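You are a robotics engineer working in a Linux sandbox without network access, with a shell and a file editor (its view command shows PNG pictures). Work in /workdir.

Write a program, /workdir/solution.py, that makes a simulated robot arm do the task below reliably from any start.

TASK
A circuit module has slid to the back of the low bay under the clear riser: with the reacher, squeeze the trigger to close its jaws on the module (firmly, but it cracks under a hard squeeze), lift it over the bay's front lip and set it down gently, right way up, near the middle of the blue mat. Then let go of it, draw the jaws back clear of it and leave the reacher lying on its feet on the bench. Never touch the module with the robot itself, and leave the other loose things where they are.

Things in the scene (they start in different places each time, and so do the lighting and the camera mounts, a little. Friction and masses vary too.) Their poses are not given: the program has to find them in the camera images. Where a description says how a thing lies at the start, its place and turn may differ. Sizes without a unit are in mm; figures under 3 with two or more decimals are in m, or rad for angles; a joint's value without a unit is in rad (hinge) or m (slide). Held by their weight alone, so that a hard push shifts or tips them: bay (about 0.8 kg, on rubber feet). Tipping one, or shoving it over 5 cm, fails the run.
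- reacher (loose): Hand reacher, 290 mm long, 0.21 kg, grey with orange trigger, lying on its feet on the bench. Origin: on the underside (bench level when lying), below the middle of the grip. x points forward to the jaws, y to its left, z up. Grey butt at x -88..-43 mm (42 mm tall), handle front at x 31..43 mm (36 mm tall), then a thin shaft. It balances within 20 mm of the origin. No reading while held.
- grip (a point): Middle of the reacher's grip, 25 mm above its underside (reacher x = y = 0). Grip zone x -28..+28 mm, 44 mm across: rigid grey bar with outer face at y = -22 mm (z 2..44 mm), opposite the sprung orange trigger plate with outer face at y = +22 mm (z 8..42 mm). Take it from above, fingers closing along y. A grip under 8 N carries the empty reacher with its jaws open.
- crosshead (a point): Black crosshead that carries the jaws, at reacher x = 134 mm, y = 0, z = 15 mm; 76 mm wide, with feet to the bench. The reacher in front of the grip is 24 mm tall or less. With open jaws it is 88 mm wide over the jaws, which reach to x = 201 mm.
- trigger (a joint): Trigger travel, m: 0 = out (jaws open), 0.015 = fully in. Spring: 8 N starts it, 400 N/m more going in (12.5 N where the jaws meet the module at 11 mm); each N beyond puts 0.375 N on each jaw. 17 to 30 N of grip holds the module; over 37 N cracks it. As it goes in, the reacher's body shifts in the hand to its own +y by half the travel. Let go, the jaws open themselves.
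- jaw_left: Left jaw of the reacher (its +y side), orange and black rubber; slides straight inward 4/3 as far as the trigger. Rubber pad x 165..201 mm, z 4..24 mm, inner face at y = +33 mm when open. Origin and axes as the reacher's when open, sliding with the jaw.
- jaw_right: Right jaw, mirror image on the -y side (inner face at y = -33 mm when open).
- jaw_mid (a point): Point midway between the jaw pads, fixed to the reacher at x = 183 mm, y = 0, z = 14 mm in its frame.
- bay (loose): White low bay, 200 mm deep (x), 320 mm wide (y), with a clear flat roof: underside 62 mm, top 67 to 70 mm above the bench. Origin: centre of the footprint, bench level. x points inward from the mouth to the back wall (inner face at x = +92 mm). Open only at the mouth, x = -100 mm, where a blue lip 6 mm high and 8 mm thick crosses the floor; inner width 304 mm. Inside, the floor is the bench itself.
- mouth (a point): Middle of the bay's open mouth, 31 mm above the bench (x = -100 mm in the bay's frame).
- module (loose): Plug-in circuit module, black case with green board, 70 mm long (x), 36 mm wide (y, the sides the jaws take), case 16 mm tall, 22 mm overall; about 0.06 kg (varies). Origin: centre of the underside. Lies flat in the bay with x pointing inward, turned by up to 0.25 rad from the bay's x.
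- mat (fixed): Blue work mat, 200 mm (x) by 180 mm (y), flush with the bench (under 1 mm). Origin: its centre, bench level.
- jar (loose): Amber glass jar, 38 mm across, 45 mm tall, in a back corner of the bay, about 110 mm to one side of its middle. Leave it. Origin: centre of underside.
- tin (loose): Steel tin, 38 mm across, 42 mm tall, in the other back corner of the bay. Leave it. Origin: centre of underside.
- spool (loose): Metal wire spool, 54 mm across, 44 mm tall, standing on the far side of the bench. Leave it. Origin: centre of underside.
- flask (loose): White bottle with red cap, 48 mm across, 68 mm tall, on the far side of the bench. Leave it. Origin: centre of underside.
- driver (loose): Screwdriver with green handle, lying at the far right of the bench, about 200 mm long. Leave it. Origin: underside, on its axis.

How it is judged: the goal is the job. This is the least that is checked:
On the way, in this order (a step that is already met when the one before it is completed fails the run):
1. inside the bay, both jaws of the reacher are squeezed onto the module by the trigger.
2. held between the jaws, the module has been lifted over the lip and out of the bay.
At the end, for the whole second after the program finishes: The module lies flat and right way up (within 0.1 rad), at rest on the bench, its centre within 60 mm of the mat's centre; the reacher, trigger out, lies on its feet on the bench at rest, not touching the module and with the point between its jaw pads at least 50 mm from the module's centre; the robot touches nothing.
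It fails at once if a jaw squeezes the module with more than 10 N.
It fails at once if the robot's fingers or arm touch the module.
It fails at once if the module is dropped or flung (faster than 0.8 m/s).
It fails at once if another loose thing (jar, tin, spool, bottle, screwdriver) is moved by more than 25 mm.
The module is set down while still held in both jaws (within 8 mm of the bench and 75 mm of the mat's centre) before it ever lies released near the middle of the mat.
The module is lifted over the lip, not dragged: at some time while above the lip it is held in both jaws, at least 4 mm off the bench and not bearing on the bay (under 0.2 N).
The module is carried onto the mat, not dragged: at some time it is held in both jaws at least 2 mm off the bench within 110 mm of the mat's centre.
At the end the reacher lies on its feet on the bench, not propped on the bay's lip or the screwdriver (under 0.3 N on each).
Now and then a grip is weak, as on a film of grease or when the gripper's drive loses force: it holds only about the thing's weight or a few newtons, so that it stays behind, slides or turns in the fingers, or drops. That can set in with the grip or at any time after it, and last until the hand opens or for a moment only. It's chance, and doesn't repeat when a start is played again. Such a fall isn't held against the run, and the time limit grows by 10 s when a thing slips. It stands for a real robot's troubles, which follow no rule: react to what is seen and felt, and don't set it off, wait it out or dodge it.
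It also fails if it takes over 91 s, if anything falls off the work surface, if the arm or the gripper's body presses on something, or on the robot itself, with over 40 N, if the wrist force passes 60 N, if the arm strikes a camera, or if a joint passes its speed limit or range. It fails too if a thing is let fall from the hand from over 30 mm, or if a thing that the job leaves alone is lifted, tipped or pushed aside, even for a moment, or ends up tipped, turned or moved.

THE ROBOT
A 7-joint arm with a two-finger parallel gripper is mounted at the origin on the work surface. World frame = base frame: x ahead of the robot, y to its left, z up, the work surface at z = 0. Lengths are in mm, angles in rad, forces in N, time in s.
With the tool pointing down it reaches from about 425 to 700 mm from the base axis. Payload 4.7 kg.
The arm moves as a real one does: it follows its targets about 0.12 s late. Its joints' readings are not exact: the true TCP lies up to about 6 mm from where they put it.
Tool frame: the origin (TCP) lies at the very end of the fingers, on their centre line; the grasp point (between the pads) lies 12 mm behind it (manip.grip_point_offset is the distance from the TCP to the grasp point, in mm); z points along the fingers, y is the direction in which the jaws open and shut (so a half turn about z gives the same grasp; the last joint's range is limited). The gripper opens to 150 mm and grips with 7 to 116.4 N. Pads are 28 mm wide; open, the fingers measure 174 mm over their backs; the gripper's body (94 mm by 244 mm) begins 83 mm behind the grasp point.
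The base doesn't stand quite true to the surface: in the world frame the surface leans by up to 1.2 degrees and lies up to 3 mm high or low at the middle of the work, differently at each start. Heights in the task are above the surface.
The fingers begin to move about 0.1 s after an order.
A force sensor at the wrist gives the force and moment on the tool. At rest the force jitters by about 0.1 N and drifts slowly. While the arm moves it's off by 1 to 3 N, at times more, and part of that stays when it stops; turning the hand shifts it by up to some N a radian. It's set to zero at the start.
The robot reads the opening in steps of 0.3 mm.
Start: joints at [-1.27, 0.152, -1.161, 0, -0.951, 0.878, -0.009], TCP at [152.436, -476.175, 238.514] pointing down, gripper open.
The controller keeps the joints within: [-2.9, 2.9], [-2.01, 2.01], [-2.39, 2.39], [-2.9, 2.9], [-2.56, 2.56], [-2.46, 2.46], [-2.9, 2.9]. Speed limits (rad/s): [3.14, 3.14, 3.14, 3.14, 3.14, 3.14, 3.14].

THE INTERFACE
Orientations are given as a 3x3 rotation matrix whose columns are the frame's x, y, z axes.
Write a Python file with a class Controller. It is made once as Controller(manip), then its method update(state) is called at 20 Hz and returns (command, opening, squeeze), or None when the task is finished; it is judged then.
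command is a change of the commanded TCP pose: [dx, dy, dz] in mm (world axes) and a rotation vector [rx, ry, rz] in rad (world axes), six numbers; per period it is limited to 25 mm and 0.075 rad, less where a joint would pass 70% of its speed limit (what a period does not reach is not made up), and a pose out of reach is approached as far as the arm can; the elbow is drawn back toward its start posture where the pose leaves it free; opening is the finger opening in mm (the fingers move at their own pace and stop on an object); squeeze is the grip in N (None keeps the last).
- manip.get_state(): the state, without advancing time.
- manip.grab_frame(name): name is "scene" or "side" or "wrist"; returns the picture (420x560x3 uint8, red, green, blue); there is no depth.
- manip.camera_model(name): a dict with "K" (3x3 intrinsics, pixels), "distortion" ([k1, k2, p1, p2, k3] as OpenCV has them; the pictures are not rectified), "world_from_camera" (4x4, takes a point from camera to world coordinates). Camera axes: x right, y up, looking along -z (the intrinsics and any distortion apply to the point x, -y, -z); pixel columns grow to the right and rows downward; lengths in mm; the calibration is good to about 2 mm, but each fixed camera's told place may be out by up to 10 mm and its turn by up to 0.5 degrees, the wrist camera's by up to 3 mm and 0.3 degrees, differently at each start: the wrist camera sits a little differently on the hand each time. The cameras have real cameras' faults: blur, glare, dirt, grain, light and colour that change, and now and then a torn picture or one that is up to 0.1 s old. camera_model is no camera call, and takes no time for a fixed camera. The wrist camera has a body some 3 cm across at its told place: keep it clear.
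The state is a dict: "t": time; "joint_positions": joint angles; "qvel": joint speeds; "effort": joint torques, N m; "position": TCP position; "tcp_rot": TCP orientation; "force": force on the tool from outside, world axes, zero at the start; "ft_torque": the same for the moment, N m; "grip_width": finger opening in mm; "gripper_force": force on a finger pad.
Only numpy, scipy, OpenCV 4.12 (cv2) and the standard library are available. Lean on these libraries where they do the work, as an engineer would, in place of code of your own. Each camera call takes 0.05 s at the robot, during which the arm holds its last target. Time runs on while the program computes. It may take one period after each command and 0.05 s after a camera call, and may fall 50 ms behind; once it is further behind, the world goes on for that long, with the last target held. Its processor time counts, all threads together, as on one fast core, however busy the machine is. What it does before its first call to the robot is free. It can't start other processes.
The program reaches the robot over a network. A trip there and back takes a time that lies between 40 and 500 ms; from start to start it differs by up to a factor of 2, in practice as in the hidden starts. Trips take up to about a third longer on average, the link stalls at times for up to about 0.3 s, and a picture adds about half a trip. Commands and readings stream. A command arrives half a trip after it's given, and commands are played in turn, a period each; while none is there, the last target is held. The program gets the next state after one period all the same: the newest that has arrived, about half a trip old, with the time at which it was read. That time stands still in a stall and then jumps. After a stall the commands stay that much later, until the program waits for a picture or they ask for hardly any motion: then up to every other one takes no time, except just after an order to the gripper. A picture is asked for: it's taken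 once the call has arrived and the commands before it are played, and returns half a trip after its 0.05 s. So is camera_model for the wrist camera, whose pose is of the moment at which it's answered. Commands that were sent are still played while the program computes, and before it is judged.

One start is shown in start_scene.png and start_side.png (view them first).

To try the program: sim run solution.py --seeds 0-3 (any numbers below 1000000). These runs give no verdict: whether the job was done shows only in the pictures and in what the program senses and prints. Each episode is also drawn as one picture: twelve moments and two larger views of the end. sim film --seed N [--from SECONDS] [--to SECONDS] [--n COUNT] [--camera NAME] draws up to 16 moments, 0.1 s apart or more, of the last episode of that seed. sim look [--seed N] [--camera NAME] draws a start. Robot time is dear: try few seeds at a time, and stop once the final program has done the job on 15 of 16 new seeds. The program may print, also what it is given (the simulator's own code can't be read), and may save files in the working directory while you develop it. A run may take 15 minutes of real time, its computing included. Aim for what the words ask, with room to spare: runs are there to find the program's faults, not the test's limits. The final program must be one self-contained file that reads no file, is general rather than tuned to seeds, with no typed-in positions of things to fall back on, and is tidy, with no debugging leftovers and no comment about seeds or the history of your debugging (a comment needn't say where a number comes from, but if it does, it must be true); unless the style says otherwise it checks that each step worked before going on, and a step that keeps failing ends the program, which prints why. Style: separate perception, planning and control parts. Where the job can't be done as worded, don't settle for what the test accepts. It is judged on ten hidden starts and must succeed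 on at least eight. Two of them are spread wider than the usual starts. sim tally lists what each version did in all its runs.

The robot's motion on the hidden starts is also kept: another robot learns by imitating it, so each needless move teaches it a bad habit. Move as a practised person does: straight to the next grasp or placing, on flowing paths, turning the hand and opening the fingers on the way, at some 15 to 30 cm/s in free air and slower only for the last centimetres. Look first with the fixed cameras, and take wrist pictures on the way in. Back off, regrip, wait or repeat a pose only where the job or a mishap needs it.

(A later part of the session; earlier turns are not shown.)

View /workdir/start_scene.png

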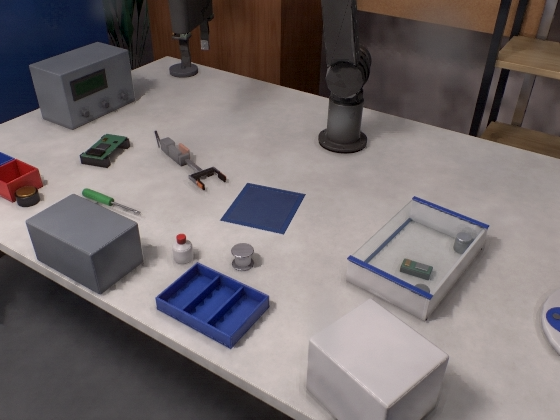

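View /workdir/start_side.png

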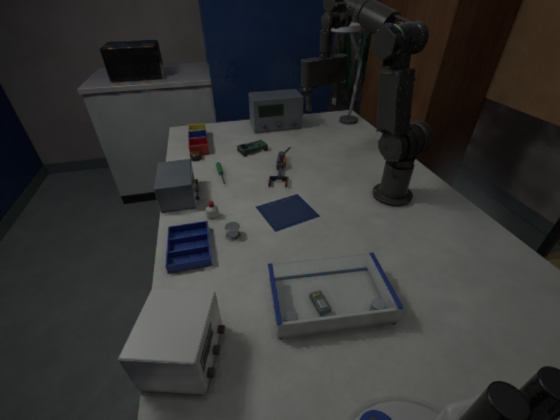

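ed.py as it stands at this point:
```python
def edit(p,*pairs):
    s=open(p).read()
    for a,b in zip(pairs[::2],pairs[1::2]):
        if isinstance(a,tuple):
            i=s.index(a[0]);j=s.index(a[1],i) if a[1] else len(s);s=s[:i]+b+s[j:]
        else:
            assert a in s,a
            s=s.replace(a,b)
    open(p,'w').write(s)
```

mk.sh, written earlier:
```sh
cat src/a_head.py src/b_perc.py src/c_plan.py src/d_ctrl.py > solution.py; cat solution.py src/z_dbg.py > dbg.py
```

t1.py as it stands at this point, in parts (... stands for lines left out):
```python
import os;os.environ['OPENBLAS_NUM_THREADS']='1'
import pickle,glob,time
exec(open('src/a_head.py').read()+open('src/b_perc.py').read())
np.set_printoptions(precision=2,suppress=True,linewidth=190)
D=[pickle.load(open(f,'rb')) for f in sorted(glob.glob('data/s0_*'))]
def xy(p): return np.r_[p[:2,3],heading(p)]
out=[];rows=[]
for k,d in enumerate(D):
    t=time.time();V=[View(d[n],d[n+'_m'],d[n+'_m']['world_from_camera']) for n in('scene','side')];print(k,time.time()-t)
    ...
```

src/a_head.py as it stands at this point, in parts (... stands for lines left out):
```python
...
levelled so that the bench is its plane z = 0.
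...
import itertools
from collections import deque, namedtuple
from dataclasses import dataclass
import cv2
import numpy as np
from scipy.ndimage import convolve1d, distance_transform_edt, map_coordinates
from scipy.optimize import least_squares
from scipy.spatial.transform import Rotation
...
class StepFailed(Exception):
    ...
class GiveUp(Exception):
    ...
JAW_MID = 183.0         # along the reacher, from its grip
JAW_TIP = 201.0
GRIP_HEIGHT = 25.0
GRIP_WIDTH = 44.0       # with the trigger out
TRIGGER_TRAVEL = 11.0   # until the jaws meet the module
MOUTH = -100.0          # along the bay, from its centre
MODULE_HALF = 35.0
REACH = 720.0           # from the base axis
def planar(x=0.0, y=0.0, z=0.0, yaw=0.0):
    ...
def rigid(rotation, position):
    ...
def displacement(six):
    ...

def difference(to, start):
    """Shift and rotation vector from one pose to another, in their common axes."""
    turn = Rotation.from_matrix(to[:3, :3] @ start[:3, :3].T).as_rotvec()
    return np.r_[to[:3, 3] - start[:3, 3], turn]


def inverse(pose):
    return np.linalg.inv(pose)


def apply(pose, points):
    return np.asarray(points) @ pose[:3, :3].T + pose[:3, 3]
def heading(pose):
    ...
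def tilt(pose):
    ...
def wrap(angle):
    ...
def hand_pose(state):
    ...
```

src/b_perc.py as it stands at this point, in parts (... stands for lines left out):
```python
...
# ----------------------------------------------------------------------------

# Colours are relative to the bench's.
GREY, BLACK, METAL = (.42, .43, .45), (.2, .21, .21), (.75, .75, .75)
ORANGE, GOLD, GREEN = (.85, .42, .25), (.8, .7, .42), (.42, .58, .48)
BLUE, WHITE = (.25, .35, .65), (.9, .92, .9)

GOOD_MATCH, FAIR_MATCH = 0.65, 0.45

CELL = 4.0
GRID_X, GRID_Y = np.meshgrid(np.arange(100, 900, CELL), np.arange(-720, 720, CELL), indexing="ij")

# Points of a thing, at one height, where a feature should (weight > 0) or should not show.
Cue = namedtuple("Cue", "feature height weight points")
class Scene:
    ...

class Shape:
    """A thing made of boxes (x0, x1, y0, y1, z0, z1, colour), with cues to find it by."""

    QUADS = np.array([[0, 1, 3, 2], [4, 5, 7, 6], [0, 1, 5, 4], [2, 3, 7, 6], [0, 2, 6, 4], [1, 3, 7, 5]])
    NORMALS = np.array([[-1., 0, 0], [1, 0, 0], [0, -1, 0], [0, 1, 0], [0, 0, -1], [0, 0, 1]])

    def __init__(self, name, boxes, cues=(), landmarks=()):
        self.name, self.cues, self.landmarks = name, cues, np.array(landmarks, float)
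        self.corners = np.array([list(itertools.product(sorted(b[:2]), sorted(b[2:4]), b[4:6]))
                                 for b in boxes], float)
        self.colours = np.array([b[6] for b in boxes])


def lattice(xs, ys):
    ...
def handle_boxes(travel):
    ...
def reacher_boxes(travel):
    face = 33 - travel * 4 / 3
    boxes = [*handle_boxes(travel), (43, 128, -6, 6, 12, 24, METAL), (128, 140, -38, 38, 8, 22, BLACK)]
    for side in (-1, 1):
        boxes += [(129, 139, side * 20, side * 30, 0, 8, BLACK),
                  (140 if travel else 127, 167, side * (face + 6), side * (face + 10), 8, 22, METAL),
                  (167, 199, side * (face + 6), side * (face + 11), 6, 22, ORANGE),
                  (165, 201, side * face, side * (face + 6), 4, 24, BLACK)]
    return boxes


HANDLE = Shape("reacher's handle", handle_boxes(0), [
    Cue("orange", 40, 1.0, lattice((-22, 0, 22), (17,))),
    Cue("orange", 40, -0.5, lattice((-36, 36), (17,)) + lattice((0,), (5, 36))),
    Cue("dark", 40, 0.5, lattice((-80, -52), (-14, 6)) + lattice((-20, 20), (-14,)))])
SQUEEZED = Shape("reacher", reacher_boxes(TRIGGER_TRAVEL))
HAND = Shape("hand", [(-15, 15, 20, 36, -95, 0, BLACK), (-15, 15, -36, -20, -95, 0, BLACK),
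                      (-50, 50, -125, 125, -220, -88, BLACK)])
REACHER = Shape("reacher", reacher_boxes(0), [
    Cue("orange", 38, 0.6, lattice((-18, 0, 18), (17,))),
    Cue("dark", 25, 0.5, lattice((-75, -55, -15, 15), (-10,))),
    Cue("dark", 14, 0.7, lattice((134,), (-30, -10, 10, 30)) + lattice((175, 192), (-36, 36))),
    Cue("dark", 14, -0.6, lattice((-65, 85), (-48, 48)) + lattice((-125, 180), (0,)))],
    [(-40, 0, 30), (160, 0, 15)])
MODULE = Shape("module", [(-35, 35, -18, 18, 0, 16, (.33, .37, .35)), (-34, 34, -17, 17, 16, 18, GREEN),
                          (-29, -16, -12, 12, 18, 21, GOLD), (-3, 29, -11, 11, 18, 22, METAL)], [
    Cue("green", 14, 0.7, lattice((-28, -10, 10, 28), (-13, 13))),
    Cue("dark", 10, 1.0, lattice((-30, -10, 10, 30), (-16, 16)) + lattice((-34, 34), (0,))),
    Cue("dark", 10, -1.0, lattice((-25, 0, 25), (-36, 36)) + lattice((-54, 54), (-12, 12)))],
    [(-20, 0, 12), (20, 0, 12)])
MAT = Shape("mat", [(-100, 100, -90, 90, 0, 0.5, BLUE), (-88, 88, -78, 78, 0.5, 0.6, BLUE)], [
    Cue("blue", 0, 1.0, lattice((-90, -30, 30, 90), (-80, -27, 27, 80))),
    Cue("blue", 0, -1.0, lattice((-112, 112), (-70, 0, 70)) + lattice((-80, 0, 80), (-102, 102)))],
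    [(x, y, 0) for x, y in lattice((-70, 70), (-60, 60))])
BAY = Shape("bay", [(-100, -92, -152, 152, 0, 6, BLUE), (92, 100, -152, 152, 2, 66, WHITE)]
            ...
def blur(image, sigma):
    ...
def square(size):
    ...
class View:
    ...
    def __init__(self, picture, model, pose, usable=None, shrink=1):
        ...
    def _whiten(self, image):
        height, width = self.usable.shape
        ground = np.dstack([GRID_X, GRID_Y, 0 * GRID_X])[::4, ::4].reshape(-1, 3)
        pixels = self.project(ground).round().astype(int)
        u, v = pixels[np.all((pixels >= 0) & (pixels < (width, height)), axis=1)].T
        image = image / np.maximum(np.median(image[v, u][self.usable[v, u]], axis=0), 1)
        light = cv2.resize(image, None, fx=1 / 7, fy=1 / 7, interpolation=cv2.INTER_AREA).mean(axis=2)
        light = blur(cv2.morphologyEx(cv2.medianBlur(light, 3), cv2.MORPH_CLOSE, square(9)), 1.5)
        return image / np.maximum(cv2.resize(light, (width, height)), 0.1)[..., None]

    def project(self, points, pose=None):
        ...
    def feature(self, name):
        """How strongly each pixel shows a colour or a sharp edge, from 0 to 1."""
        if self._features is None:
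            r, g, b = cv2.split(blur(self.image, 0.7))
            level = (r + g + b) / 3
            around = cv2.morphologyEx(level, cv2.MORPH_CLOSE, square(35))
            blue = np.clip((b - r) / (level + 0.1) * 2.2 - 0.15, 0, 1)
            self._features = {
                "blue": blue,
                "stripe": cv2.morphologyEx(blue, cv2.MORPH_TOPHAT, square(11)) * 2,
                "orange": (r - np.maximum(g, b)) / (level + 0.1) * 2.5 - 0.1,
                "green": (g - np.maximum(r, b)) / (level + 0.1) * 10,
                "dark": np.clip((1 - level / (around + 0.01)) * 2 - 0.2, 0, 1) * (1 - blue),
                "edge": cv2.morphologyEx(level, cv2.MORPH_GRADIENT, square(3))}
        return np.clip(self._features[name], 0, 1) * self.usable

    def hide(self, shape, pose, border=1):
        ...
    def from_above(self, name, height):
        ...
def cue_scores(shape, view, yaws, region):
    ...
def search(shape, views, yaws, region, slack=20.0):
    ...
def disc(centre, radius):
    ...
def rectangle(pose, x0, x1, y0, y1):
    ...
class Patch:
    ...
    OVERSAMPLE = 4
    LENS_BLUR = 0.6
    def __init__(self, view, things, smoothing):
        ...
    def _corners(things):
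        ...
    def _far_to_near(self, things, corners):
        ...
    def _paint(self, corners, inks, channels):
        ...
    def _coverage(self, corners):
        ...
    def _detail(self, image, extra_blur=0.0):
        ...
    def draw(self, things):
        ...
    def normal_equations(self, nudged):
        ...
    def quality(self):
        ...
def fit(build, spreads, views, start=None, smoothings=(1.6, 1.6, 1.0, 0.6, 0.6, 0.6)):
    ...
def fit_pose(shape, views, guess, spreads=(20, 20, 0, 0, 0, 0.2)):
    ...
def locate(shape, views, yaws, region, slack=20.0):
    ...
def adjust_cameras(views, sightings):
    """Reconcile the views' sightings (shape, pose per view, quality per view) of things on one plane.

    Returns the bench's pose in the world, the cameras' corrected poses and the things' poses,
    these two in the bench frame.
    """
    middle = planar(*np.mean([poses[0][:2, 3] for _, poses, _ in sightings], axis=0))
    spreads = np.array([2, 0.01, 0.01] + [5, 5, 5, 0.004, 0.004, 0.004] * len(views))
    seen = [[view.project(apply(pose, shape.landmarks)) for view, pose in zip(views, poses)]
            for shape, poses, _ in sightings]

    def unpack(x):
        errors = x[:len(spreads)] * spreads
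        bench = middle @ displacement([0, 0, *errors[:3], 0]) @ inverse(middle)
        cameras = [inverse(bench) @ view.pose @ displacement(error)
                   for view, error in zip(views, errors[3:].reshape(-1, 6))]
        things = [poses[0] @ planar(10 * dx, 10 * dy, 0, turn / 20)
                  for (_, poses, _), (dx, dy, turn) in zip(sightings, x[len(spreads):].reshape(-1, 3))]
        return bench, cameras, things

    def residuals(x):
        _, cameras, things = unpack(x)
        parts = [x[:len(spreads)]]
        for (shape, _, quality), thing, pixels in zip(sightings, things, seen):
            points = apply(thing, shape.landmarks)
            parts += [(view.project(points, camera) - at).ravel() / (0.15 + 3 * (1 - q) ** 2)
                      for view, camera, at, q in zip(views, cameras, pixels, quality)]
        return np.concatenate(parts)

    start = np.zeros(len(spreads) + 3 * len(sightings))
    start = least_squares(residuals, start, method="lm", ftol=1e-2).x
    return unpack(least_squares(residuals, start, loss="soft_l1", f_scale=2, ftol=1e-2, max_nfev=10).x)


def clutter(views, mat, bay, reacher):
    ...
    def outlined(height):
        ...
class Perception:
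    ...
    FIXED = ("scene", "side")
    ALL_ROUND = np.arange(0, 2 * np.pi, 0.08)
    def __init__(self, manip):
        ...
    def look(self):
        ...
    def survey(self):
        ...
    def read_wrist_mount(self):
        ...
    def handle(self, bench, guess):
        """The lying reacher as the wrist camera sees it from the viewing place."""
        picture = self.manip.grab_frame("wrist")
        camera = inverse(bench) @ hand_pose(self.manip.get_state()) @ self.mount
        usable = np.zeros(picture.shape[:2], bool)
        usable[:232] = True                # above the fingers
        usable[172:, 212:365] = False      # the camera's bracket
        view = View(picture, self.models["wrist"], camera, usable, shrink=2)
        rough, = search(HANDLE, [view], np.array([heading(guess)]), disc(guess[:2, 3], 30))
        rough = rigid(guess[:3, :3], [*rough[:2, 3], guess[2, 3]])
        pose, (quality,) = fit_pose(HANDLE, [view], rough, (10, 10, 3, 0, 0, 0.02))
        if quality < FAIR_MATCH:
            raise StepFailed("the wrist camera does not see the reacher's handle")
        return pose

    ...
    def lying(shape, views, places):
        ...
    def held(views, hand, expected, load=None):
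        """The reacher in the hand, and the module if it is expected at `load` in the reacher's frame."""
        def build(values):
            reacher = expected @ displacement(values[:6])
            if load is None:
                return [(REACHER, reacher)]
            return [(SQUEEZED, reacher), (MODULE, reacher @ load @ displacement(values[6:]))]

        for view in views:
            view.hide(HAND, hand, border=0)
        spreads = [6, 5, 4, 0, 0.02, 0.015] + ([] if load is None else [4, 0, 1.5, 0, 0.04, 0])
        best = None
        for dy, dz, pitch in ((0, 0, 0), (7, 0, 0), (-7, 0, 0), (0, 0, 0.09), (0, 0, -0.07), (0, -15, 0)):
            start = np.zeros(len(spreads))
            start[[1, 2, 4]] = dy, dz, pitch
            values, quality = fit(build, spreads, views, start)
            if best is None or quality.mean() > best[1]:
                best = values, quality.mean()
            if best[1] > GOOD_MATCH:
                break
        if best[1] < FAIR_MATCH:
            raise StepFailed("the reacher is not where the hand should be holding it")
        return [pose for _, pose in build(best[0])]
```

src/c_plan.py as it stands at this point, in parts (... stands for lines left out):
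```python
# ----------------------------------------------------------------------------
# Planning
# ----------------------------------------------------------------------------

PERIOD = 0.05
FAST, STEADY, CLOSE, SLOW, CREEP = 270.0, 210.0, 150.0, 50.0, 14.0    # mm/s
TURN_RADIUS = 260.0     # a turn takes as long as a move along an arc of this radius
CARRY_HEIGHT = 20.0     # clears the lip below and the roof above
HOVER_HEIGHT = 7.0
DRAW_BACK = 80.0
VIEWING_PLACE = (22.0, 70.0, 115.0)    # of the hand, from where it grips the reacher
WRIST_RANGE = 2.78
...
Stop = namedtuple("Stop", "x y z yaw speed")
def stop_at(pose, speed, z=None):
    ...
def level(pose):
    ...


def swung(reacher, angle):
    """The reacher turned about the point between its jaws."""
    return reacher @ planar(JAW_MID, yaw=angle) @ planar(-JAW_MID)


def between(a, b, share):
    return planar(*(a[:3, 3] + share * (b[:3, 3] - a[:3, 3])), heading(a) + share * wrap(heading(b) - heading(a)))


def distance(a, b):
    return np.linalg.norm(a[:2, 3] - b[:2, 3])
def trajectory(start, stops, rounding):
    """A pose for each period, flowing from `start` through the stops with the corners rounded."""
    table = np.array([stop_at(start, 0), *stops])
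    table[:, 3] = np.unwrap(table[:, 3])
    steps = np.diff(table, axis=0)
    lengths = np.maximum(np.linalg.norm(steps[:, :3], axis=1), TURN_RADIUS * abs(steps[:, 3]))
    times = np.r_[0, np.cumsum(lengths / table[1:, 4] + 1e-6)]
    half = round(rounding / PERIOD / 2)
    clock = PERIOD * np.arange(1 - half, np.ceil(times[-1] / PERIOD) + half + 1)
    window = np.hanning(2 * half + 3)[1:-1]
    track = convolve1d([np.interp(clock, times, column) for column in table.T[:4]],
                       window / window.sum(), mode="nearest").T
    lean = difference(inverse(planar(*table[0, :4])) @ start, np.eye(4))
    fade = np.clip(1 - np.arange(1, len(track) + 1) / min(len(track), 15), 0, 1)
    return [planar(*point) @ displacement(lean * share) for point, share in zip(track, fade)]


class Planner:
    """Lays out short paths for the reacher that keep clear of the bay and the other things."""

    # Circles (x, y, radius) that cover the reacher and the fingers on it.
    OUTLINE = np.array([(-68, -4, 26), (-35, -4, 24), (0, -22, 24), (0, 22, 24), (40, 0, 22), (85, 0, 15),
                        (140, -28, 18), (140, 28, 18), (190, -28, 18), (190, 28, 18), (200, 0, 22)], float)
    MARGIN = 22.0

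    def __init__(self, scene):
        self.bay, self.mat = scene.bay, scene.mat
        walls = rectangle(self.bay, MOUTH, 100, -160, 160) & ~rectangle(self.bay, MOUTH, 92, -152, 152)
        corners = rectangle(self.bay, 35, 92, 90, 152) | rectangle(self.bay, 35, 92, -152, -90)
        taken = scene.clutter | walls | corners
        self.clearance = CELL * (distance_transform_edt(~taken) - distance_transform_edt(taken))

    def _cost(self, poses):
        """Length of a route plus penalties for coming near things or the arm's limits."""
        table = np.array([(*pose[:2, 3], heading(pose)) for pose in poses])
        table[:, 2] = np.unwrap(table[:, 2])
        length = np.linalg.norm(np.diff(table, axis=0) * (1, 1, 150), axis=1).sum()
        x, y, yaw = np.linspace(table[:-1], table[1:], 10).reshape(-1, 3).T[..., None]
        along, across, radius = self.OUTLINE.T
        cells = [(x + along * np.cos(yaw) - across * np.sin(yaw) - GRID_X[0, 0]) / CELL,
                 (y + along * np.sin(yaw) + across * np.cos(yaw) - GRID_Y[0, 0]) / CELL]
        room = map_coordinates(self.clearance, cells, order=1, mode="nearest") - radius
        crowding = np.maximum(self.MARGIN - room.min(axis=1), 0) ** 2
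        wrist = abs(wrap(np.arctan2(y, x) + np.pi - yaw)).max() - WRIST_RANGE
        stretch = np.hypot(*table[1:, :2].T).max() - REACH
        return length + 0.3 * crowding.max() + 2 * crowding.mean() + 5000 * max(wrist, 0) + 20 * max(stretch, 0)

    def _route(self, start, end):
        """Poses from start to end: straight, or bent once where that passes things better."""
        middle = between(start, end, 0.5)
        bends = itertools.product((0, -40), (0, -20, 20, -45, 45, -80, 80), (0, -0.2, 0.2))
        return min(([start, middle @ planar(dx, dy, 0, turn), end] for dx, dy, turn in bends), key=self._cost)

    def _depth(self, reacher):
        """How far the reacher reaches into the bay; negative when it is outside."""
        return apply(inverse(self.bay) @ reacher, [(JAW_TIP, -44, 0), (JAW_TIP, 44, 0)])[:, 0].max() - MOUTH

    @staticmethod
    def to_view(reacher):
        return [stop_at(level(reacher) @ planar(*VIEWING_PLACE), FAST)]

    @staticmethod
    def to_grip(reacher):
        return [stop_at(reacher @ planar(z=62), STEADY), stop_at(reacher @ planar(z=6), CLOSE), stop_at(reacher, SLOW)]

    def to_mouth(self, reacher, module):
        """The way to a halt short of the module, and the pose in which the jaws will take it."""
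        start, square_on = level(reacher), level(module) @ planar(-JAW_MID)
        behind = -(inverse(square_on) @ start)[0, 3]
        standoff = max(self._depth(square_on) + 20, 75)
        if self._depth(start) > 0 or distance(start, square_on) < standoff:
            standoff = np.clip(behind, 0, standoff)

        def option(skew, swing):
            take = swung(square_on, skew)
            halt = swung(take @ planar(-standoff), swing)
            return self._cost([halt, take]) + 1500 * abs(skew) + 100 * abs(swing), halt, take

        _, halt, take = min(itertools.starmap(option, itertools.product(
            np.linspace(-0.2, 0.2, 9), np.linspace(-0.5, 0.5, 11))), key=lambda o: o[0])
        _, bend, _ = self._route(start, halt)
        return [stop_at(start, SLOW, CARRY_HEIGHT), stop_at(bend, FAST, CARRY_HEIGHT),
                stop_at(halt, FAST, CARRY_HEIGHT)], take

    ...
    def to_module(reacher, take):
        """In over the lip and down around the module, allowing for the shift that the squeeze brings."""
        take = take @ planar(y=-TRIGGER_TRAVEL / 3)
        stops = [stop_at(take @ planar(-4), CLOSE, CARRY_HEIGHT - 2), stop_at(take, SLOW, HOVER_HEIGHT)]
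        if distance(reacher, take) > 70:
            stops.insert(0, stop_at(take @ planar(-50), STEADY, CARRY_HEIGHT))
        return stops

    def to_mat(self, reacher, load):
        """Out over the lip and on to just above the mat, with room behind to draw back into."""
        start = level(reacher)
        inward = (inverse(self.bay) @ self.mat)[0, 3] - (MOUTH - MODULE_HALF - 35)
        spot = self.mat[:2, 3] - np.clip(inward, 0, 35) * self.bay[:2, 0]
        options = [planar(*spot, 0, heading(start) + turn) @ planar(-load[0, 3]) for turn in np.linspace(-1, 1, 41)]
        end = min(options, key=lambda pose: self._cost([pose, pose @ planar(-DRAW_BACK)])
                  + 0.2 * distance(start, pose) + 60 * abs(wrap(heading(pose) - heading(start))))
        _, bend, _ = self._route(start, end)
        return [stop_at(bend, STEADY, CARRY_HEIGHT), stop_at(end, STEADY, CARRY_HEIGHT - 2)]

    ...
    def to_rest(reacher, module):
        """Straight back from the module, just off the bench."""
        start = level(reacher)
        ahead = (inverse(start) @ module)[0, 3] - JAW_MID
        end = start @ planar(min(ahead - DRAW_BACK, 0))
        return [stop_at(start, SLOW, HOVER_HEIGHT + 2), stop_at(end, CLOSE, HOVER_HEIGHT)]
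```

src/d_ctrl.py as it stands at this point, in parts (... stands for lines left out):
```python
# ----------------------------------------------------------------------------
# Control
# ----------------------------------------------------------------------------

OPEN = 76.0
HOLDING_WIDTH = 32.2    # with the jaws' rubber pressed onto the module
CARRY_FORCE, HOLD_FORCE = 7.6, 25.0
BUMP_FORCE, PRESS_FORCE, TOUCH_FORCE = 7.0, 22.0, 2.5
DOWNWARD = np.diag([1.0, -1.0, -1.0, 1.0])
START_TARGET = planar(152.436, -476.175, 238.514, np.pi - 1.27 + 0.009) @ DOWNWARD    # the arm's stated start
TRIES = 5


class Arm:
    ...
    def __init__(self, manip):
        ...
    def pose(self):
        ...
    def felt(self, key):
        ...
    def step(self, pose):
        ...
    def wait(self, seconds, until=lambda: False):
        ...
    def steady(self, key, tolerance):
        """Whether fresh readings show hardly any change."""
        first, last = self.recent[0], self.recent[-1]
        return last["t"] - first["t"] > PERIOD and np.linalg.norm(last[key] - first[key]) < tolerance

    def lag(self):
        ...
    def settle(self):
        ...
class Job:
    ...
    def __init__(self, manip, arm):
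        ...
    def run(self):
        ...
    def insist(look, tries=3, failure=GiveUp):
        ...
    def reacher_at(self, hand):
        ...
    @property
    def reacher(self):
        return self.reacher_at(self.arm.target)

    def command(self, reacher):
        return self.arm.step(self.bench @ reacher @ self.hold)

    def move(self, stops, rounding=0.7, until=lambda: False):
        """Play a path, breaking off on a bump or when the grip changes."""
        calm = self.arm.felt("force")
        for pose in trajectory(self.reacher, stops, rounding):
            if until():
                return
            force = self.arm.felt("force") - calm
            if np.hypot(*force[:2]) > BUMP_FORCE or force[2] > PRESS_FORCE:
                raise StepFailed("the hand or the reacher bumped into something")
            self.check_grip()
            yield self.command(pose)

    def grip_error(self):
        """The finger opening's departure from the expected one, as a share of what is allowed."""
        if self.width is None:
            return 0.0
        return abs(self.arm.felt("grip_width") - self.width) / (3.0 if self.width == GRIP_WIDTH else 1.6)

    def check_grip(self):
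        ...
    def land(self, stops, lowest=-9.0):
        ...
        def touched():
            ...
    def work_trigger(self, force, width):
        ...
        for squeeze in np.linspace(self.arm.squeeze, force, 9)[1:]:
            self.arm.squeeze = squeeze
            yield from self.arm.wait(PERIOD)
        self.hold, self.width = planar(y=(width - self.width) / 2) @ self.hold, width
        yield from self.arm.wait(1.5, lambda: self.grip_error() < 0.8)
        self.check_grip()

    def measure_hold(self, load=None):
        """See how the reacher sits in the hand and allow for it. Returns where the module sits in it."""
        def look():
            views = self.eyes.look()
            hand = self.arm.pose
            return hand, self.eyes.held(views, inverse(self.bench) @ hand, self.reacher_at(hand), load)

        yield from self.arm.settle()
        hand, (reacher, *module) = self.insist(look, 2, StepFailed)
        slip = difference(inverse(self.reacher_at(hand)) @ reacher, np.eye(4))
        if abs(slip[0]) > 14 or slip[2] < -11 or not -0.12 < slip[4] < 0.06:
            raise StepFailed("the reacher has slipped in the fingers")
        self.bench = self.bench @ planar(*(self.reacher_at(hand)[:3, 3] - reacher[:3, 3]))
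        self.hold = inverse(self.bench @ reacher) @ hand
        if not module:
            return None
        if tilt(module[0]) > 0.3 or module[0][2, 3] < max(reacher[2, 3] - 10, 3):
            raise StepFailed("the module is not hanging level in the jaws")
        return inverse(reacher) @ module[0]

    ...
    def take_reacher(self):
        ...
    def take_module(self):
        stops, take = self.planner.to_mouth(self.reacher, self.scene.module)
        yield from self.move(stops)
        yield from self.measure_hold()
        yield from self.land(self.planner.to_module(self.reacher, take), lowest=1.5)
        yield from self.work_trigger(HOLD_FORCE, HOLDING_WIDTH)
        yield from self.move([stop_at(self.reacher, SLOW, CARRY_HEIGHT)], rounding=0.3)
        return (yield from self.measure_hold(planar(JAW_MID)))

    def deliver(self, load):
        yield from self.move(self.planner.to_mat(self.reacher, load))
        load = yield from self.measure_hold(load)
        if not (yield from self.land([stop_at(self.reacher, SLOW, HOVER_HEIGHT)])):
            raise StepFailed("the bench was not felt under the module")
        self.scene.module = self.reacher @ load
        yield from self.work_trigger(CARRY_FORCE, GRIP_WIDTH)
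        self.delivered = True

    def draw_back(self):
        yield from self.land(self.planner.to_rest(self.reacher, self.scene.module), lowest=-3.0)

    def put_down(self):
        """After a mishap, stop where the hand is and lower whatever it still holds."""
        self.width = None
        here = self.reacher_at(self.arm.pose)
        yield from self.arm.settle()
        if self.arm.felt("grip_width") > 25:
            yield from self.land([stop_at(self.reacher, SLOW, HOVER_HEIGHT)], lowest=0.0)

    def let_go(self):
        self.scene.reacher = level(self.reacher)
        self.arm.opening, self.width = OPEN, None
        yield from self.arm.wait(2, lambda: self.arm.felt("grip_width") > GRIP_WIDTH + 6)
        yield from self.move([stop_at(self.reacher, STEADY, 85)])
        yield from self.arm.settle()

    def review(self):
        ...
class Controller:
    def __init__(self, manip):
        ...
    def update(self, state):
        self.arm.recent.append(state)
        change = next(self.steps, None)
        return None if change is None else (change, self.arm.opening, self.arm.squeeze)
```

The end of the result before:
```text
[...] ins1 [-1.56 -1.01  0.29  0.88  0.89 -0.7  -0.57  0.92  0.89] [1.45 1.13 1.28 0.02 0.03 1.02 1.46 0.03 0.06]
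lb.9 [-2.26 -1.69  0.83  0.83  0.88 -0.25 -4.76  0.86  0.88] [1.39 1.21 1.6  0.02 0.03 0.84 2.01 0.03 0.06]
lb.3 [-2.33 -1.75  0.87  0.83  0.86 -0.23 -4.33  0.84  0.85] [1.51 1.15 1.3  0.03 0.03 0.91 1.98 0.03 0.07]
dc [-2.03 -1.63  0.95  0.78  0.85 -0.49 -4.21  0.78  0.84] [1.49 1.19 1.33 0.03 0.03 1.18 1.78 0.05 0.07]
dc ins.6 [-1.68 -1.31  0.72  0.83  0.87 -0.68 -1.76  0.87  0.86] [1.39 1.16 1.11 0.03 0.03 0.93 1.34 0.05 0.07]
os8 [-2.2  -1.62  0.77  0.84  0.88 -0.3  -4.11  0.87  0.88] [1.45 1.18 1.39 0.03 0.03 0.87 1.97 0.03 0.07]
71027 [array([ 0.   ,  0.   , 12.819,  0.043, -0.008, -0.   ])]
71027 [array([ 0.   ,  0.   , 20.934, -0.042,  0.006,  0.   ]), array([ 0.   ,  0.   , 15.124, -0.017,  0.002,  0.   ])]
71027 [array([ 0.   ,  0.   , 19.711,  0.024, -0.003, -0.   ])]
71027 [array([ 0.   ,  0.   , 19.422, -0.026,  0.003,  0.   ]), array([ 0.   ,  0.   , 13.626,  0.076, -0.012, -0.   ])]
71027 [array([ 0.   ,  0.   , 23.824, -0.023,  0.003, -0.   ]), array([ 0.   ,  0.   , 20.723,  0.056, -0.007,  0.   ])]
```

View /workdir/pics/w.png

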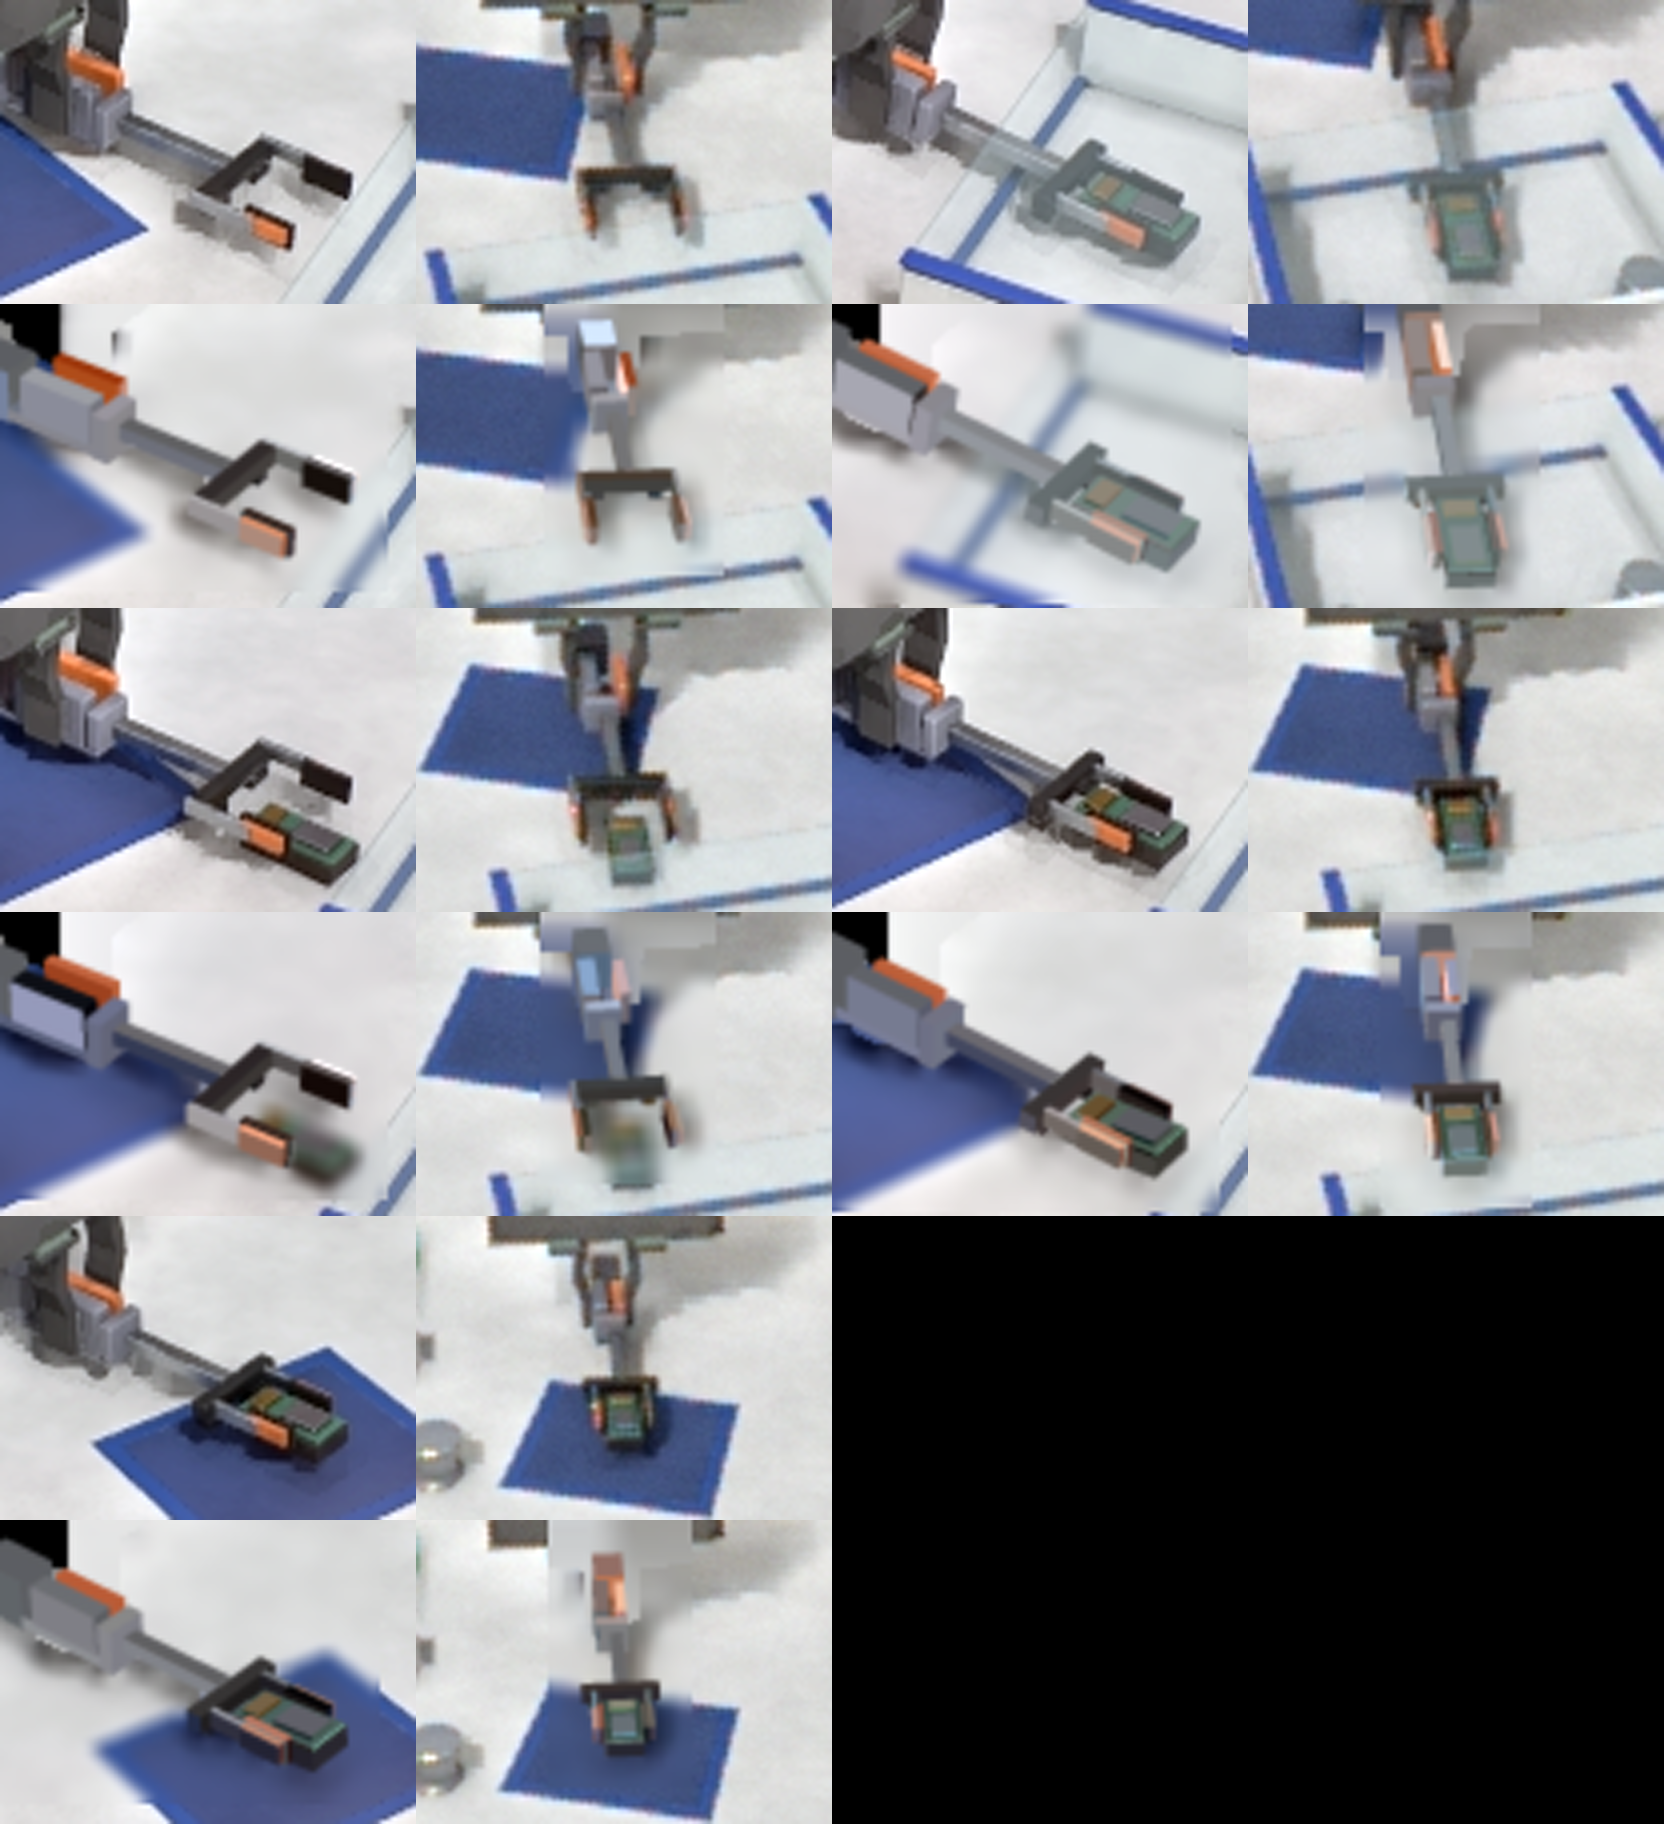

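```bash
cd /workdir; python3 - <<'E'
from ed import edit
edit('src/a_head.py','def inverse','''def pivoted(reacher, pitch=0.0, yaw=0.0):
    """The reacher turned about the place below its jaws; a positive pitch raises its handle."""
    return reacher @ displacement([JAW_MID, 0, 0, 0, pitch, yaw]) @ planar(-JAW_MID)


def inverse''')
edit('src/b_perc.py',
"        self.colours = np.array([b[6]","""        outward = self.corners - self.corners.mean(axis=1, keepdims=True)
        self.corners -= np.clip(0.4 * outward, -self.ROUNDING, self.ROUNDING)
        self.colours = np.array([b[6]""",
"\n    def __init__(self, name, boxes","    ROUNDING = 0.8    # rounded edges make a box look this much smaller all round\n\n    def __init__(self, name, boxes",
('    Cue("orange", 40, 1.0','SQUEEZED ='),'''    Cue("orange", 40, 1.0, lattice((-23, -10, 10, 23), (17,))),
    Cue("orange", 40, -1.0, lattice((-35, 35), (17,)) + lattice((0,), (7, 40))),
    Cue("edge", 42, 1.5, lattice((-88, -43), (-14, -4, 6)) + lattice((-78, -53), (-20, 12))
        + lattice((-20, 20), (-22, -6)) + lattice((-30, 30), (-14,)))])
''',
'''"orange": (r - np.maximum(g, b)) / (level + 0.1) * 2.5 - 0.1''','''"orange": (r - (g + b) / 2) / (level + 0.1) * 2.2 - 0.1''',
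'''        image = image / np.maximum(np.median(image[v, u][self.usable[v, u]], axis=0), 1)
''','''        samples = image[v, u][self.usable[v, u]]
        brightness = samples.sum(axis=1)
        image = image / np.maximum(np.median(samples[brightness >= np.percentile(brightness, 35)], axis=0), 1)
''',
"[5, 5, 5, 0.004, 0.004, 0.004]","[6, 6, 6, 0.005, 0.005, 0.005]",
('        rough, = search(HANDLE','        if quality < FAIR_MATCH'),'''        rough, = search(HANDLE, [view], np.array([heading(guess)]), disc(guess[:2, 3], 55))
        rough = rigid(guess[:3, :3], [*rough[:2, 3], guess[2, 3]])
        pose, (quality,) = max((fit_pose(HANDLE, [view], rough @ planar(dx), (10, 10, 4, 0, 0, 0.02))
                                for dx in (-4, 4)), key=lambda match: match[1])
''',
'''        spreads = [6, 5, 4, 0, 0.02, 0.015]''','''        spreads = [6, 6, 4, 0, 0.02, 0.015]''',
"(7, 0, 0), (-7, 0, 0)","(10, 0, 0), (-10, 0, 0)",
"GOOD_MATCH, FAIR_MATCH = 0.65, 0.45","GOOD_MATCH, FAIR_MATCH = 0.72, 0.5")
edit('src/c_plan.py',
('FAST, STEADY','def between'),'''FAST, STEADY, CLOSE, SLOW, CREEP = 270.0, 220.0, 150.0, 50.0, 18.0    # mm/s
TURN_RADIUS = 260.0     # a turn takes as long as a move along an arc of this radius
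CARRY_HEIGHT = 19.0     # clears the lip below and the roof above
HOVER_HEIGHT = 11.0
DIP = 0.04              # nose down, so that the yielding jaw end meets the bench and not the handle
DRAW_BACK = 80.0
VIEWING_PLACE = (30.0, 105.0, 125.0)    # of the hand, from where it grips the reacher
WRIST_RANGE = 2.78

Stop = namedtuple("Stop", "pose speed")    # the reacher's pose, and the speed on the way there


def level(pose, height=0.0):
    return planar(*pose[:2, 3], height, heading(pose))


def dipped(pose, jaw_height):
    return pivoted(level(pose, jaw_height), pitch=DIP)


''',
('    table = np.array([stop_at(start','class Planner'),'''    poses = np.array([start] + [stop.pose for stop in stops])
    angles = np.unwrap(Rotation.from_matrix(poses[:, :3, :3]).as_euler("ZYX"), axis=0)
    table = np.c_[poses[:, :3, 3], angles]
    steps = np.diff(table, axis=0)
    lengths = np.maximum(np.linalg.norm(steps[:, :3], axis=1), TURN_RADIUS * abs(steps[:, 3]))
    times = np.r_[0, np.cumsum(lengths / [stop.speed for stop in stops] + 1e-6)]
    half = round(rounding / PERIOD / 2)
    clock = PERIOD * np.arange(1 - half, np.ceil(times[-1] / PERIOD) + half + 1)
    window = np.hanning(2 * half + 3)[1:-1]
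    track = convolve1d([np.interp(clock, times, column) for column in table.T],
                       window / window.sum(), mode="nearest").T
    return list(map(rigid, Rotation.from_euler("ZYX", track[:, 3:]).as_matrix(), track[:, :3]))


''',
('    @staticmethod\n    def to_view','    def to_mouth'),'''    @staticmethod
    def to_view(reacher):
        return [Stop(level(reacher) @ planar(*VIEWING_PLACE), FAST)]

    @staticmethod
    def to_grip(reacher):
        return [Stop(reacher @ planar(z=66), FAST), Stop(reacher @ planar(z=5), CLOSE), Stop(reacher, SLOW)]

''',
"swung(square_on, skew)","pivoted(square_on, yaw=skew)","swung(take @ planar(-standoff), swing)","pivoted(take @ planar(-standoff), yaw=swing)",
('        return [stop_at(start, SLOW, CARRY','    def to_mat'),'''        return [Stop(level(pose, CARRY_HEIGHT), speed)
                for pose, speed in ((start, SLOW), (bend, FAST), (halt, FAST))], take

    @staticmethod
    def to_module(reacher, take):
        """In over the lip and down around the module, allowing for the shift that the squeeze brings."""
        take = take @ planar(y=-TRIGGER_TRAVEL / 3)
        stops = [Stop(dipped(take @ planar(-4), CARRY_HEIGHT - 4), CLOSE), Stop(dipped(take, 0), SLOW)]
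        if distance(reacher, take) > 70:
            stops.insert(0, Stop(level(take @ planar(-50), CARRY_HEIGHT), STEADY))
        return stops

''',
('        return [stop_at(bend, STEADY','    @staticmethod\n    def to_rest'),'''        return [Stop(dipped(bend, CARRY_HEIGHT), STEADY),
                Stop(dipped(between(bend, end, 0.6), CARRY_HEIGHT - 2), STEADY),
                Stop(dipped(end, HOVER_HEIGHT), STEADY)]

    @staticmethod
    def to_bench(reacher, load):
        """Down until the module bears lightly on the bench."""
        return [Stop(dipped(reacher, 4), SLOW), Stop(dipped(reacher, -3 - min(load[2, 3], 0)), CREEP)]

''',
"just off the bench.","just off the bench, and down onto its feet.",
('        return [stop_at(start, SLOW, HOVER',None),'''        return [Stop(dipped(start, 5), SLOW), Stop(level(end, 6), CLOSE), Stop(level(end, 2), SLOW),
                Stop(level(end, -2), CREEP)]


''')
edit('src/d_ctrl.py',
"7.0, 22.0, 2.5","5.0, 20.0, 3.5",
"maxlen=3)","maxlen=7)",
('    def felt','    def step'),'''    def record(self, state):
        if state["t"] > self.recent[-1]["t"]:
            self.recent.append(state)

    def felt(self, key, count=3):
        """The mean of the latest readings."""
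        return np.mean([state[key] for state in self.recent][-count:], axis=0)

''',
('        first, last = self.recent[0]','    def lag'),'''        first, *_, last = [state[key] for state in self.recent][-3:]
        return np.linalg.norm(last - first) < tolerance

''',
('    def move(','    def grip_error'),'''    def move(self, stops, rounding=0.7, until=lambda: False):
        """Play a path, breaking off on a bump or when the grip changes."""
        calm = self.arm.felt("force", 7)
        for pose in trajectory(self.reacher, stops, rounding):
            if until():
                return
            sideways = np.linalg.norm((self.arm.felt("force", 7) - calm)[:2])    # a long mean hides the arm's jolts
            if sideways > BUMP_FORCE or np.linalg.norm(self.arm.felt("force", 2) - calm) > PRESS_FORCE:
                raise StepFailed("the hand or the reacher bumped into something")
            self.check_grip()
            yield self.command(pose)

''',
('    def land(','    def measure_hold'),'''    def land(self, stops, rounding=0.7):
        """Follow stops that end on the bench, and stop short if the bench pushes back firmly."""
        end, calm = stops[-1].pose, self.arm.felt("force", 7)[2]

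        def above():
            return self.reacher_at(self.arm.pose)[2, 3] - end[2, 3]

        def touched():
            return above() < 8 and self.arm.felt("force", 2)[2] - calm > TOUCH_FORCE

        yield from self.move(stops, rounding, lambda: distance(self.reacher, end) < 3 and touched())
        yield from self.arm.wait(0.8, lambda: touched() or above() < 1.2)
        if touched():
            yield self.command(planar(z=above() + 1) @ end)

    def work_trigger(self, force, width):
        """Change the grip gradually, and wait for the trigger to follow."""
        for squeeze in np.linspace(self.arm.squeeze, force, 9)[1:]:
            self.arm.squeeze = squeeze
            yield from self.arm.wait(PERIOD)
        self.hold, self.width = planar(y=(width - self.width) / 2) @ self.hold, width
        if width == GRIP_WIDTH:
            self.arm.opening = GRIP_WIDTH - 1    # the spring alone can hardly push the fingers right out
        yield from self.arm.wait(1.5, lambda: self.grip_error() < 0.8)
        self.arm.opening = 0.0
        self.check_grip()

''',
'''        self.bench = self.bench @ planar(*(self.reacher_at(hand)''','''        # The jaws' place is seen better than the pitch, so a small change of pitch is mostly discounted.
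        believed = pivoted(reacher, pitch=-np.clip(0.7 * slip[4], -0.02, 0.02))
        self.bench = self.bench @ planar(*(self.reacher_at(hand)''',
"- reacher[:3, 3]))\n        self.hold = inverse(self.bench @ reacher)","- believed[:3, 3]))\n        self.hold = inverse(self.bench @ believed)",
"module[0][2, 3] < max(reacher[2, 3] - 10, 3)","module[0][2, 3] < max(apply(reacher, (JAW_MID, 0, -8))[2], 3)",
"return inverse(reacher) @ module[0]","return inverse(believed) @ module[0]",
"take), lowest=1.5)","take))",
"[stop_at(self.reacher, SLOW, CARRY_HEIGHT)]","[Stop(dipped(self.reacher, CARRY_HEIGHT), SLOW)]",
('        if not (yield from self.land','        self.scene.module = self.reacher @'),'        yield from self.land(self.planner.to_bench(self.reacher, load), rounding=0.3)\n',
", lowest=-3.0)",")",
"        here = self.reacher_at(self.arm.pose)\n","",
"[stop_at(self.reacher, SLOW, HOVER_HEIGHT)], lowest=0.0","[Stop(level(self.reacher, 5), SLOW), Stop(level(self.reacher, 1), CREEP)], 0.3",
"[stop_at(self.reacher, STEADY, 85)]","[Stop(level(self.reacher, 85), STEADY)], rounding=0.5",
"self.arm.recent.append(state)\n        change","self.arm.record(state)\n        change")
E
sh mk.sh; sim run dbg.py --seeds 0-3 | cut -c1-210
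```

```text
seed 0: ran (23.44 s, 1.43 s of it while the program computed)
  peaks (forces smoothed over 0.04 s; joint_speed as a share of its limit): {'wrist_N': 6.1, 'joint_speed': 0.28}
  printed:
    id 70377
    1.1 survey cpu 0.67 (([ 0.013, 0.016, -3.526, 0.008, -0.007, 0. ]), [([ 413. , -293. , 1.54]), ([472. , 427. , 1.39]), ([442. , 442. , 1.5])]) q [0.95] [0.94] [0.65] [0.8] [0.48] [0.85] [0.83] [0.89] [0.84]
    3.5 handle cpu 0.07 [-2.3 6.815 8.922 0.  0.  0.011] q [0.82] [0.84]
    9.2 held cpu 0.08 [([-0.95 , 9.077, -2.962, 0. , -0.029, 0.01 ])] q [0.84 0.87]
    13.0 held cpu 0.14 [([ 0.059, 1.453, -3.448, 0. , -0.005, -0.005]), ([181.89 , 0. , 1.892, 0. , -0.011, 0. ])] q [0.72 0.82]
    16.4 held cpu 0.10 [([ 0.535, -4.874, -0.25 , -0. , 0.003, 0.001]), ([183.102, 0. , 2.987, -0. , -0.055, -0. ])] q [0.81 0.86]
    22.0 lying cpu 0.21 (([ 2.297, -1.657, -1.881, 0.006, -0.018, -0.011]), (259.0)) q [0.81 0.76] [0.82 0.77]
    22.1 lying cpu 0.12 (([-4.307, 0.757, -1.991, 0.006, 0.011, -0.013]), (4.5)) q [0.79 0.87] [0.79 0.87] [0.79 0.86] [0.79 0.87]
    Done: the module is on the mat and the reacher lies clear of it.
seed 1: ran (22.15 s, 1.4 s of it while the program computed)
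  peaks (forces smoothed over 0.04 s; joint_speed as a share of its limit): {'wrist_N': 7.64, 'joint_speed': 0.19}
  printed:
    id 88508
    1.0 survey cpu 0.68 (([ 0.004, 0.002, 1.961, -0.002, 0.003, 0. ]), [([ 569. , -300. , 1.8]), ([579. , 362. , 1.75]), ([586. , 361. , 1.7])]) q [0.98] [0.96] [0.65] [0.85] [0.59] [0.86] [0.87] [0.86] [0.93] 
    3.7 handle cpu 0.07 [-5.828 14.807 0.709 0.  0. -0.008] q [0.79] [0.78]
    8.7 held cpu 0.08 [([-0.766, 2.401, 0.377, -0. , -0.013, 0.009])] q [0.83 0.81]
    12.7 held cpu 0.13 [([-2.656, 0.654, -3.069, 0. , 0.001, -0.005]), ([185.678, 0. , 2.927, -0. , -0.003, -0. ])] q [0.8 0.83]
    15.5 held cpu 0.10 [([-1.108, -1.67 , 0.884, -0. , 0.009, 0.002]), ([185.668, 0. , 3.03 , -0. , -0.026, -0. ])] q [0.78 0.86]
    20.7 lying cpu 0.21 (([ 2.442, -0.573, -2.711, -0.008, -0.02 , -0.016]), (261.5)) q [0.84 0.81] [0.84 0.8 ]
    20.8 lying cpu 0.12 (([ 1.545, 1.026, -0.725, 0. , -0.063, -0.043]), (0.7)) q [0.84 0.86] [0.85 0.85] [0.85 0.86] [0.85 0.85]
    Done: the module is on the mat and the reacher lies clear of it.
seed 2: ran (22.8 s, 1.23 s of it while the program computed)
  peaks (forces smoothed over 0.04 s; joint_speed as a share of its limit): {'wrist_N': 5.92, 'joint_speed': 0.26}
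  printed:
    id 84984
    1.1 survey cpu 0.57 (([ 0.003, 0.003, -1.728, 0.003, -0.003, 0. ]), [([ 554. , -203. , 1.63]), ([523. , 307. , 1.41]), ([507. , 314. , 1.18])]) q [0.86] [0.83] [0.82] [0.89] [0.77] [0.87] [0.95] [0.93] [0.9
    4.0 handle cpu 0.06 [-24.53 24.035 -6.801 0.  0.  -0.012] q [0.77] [0.75]
    9.1 held cpu 0.06 [([-8.976, -1.048, -4.296, -0. , -0.02 , 0.016])] q [0.84 0.8 ]
    12.9 held cpu 0.11 [([-3.579, 5.157, -4.497, -0. , -0.004, -0.01 ]), ([184.44 , 0. , 3.084, -0. , 0.046, 0. ])] q [0.81 0.77]
    15.6 held cpu 0.10 [([ 6.056, -0.805, -0.546, -0. , -0.023, -0.011]), ([185.013, -0. , 1.124, -0. , -0.008, 0. ])] q [0.8 0.88]
    21.3 lying cpu 0.19 (([ 6.64 , -2.212, -4.643, 0.001, -0.034, 0.006]), (249.7)) q [0.81 0.84] [0.82 0.84]
    21.4 lying cpu 0.12 (([ 1.65 , -0.628, 2.622, 0.007, -0.028, 0. ]), (9.2)) q [0.92 0.91] [0.91 0.92] [0.92 0.91] [0.91 0.91]
    Done: the module is on the mat and the reacher lies clear of it.
seed 3: ran (37.39 s, 1.82 s of it while the program computed)
  peaks (forces smoothed over 0.04 s; joint_speed as a share of its limit): {'wrist_N': 11.2, 'joint_speed': 0.3}
  printed:
    id 71027
    1.1 survey cpu 0.58 (([-0. , 0.001, 0.332, -0.005, -0. , 0. ]), [([ 604. , -284. , 2.07]), ([431. , 395. , 1.6]), ([441. , 387. , 1.43])]) q [0.92] [0.95] [0.75] [0.83] [0.88] [0.94] [0.96] [0.97] [0.97 0.9
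    3.9 handle cpu 0.06 [-0.46 10.036 -3.947 0.  0.  0.003] q [0.73] [0.75]
    9.7 held cpu 0.07 [([-0.401, 4.892, -5.72 , 0. , -0.03 , -0.01 ])] q [0.87 0.83]
    13.6 held cpu 0.13 [([ 0.429, 0.472, -3.321, 0. , 0. , -0.004]), ([180.566, -0. , 1.582, -0. , 0.007, 0. ])] q [0.81 0.8 ]
    Mishap: the hand or the reacher bumped into something.
    19.5 lying cpu 0.21 (([ 0.01 , -13.822, -2.821, -0.016, -0.009, 0.023]), (163.7)) q [0.73 0.72] [0.75 0.71]
    19.6 lying cpu 0.13 (([-312.857, -114.286, -0.035, -0.027, -0.007, 0.015]), (18.1)) q [0.5 0.74] [0.46 0.06] [0.96 0.94] [0.95 0.94]
    21.3 handle cpu 0.06 [-7.352 5.15 -4.642 -0.  0. -0.001] q [0.7] [0.69]
    25.4 held cpu 0.08 [([-0.941, -1.48 , -0.295, 0. , -0.011, -0.004])] q [0.79 0.83]
    28.6 held cpu 0.10 [([ 0.207, 0.972, -2.608, -0. , -0.007, 0.001]), ([182.389, 0. , 0.303, -0. , -0.037, 0. ])] q [0.84 0.84]
    30.2 held cpu 0.11 [([ 0.869, -0.505, 0.891, -0. , 0.005, 0.003]), ([181.879, 0. , 0.984, 0. , -0.036, -0. ])] q [0.81 0.86]
    35.9 lying cpu 0.18 (([ 2.379, -2.13 , -2.92 , -0.027, -0.014, 0.009]), (260.2)) q [0.82 0.79] [0.82 0.79]
    36.0 lying cpu 0.12 (([ 0.347, -0.771, 3.08 , -0.01 , -0.014, 0.013]), (1.2)) q [0.93 0.87] [0.93 0.87] [0.93 0.86] [0.93 0.86]
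    Done: the module is on the mat and the reacher lies clear of it.
seed 0 drawn, picture: /workdir/pics/film_22_0.png
seed 1 drawn, picture: /workdir/pics/film_22_1.png
seed 2 drawn, picture: /workdir/pics/film_22_2.png
seed 3 drawn, picture: /workdir/pics/film_22_3.png
4 run
```

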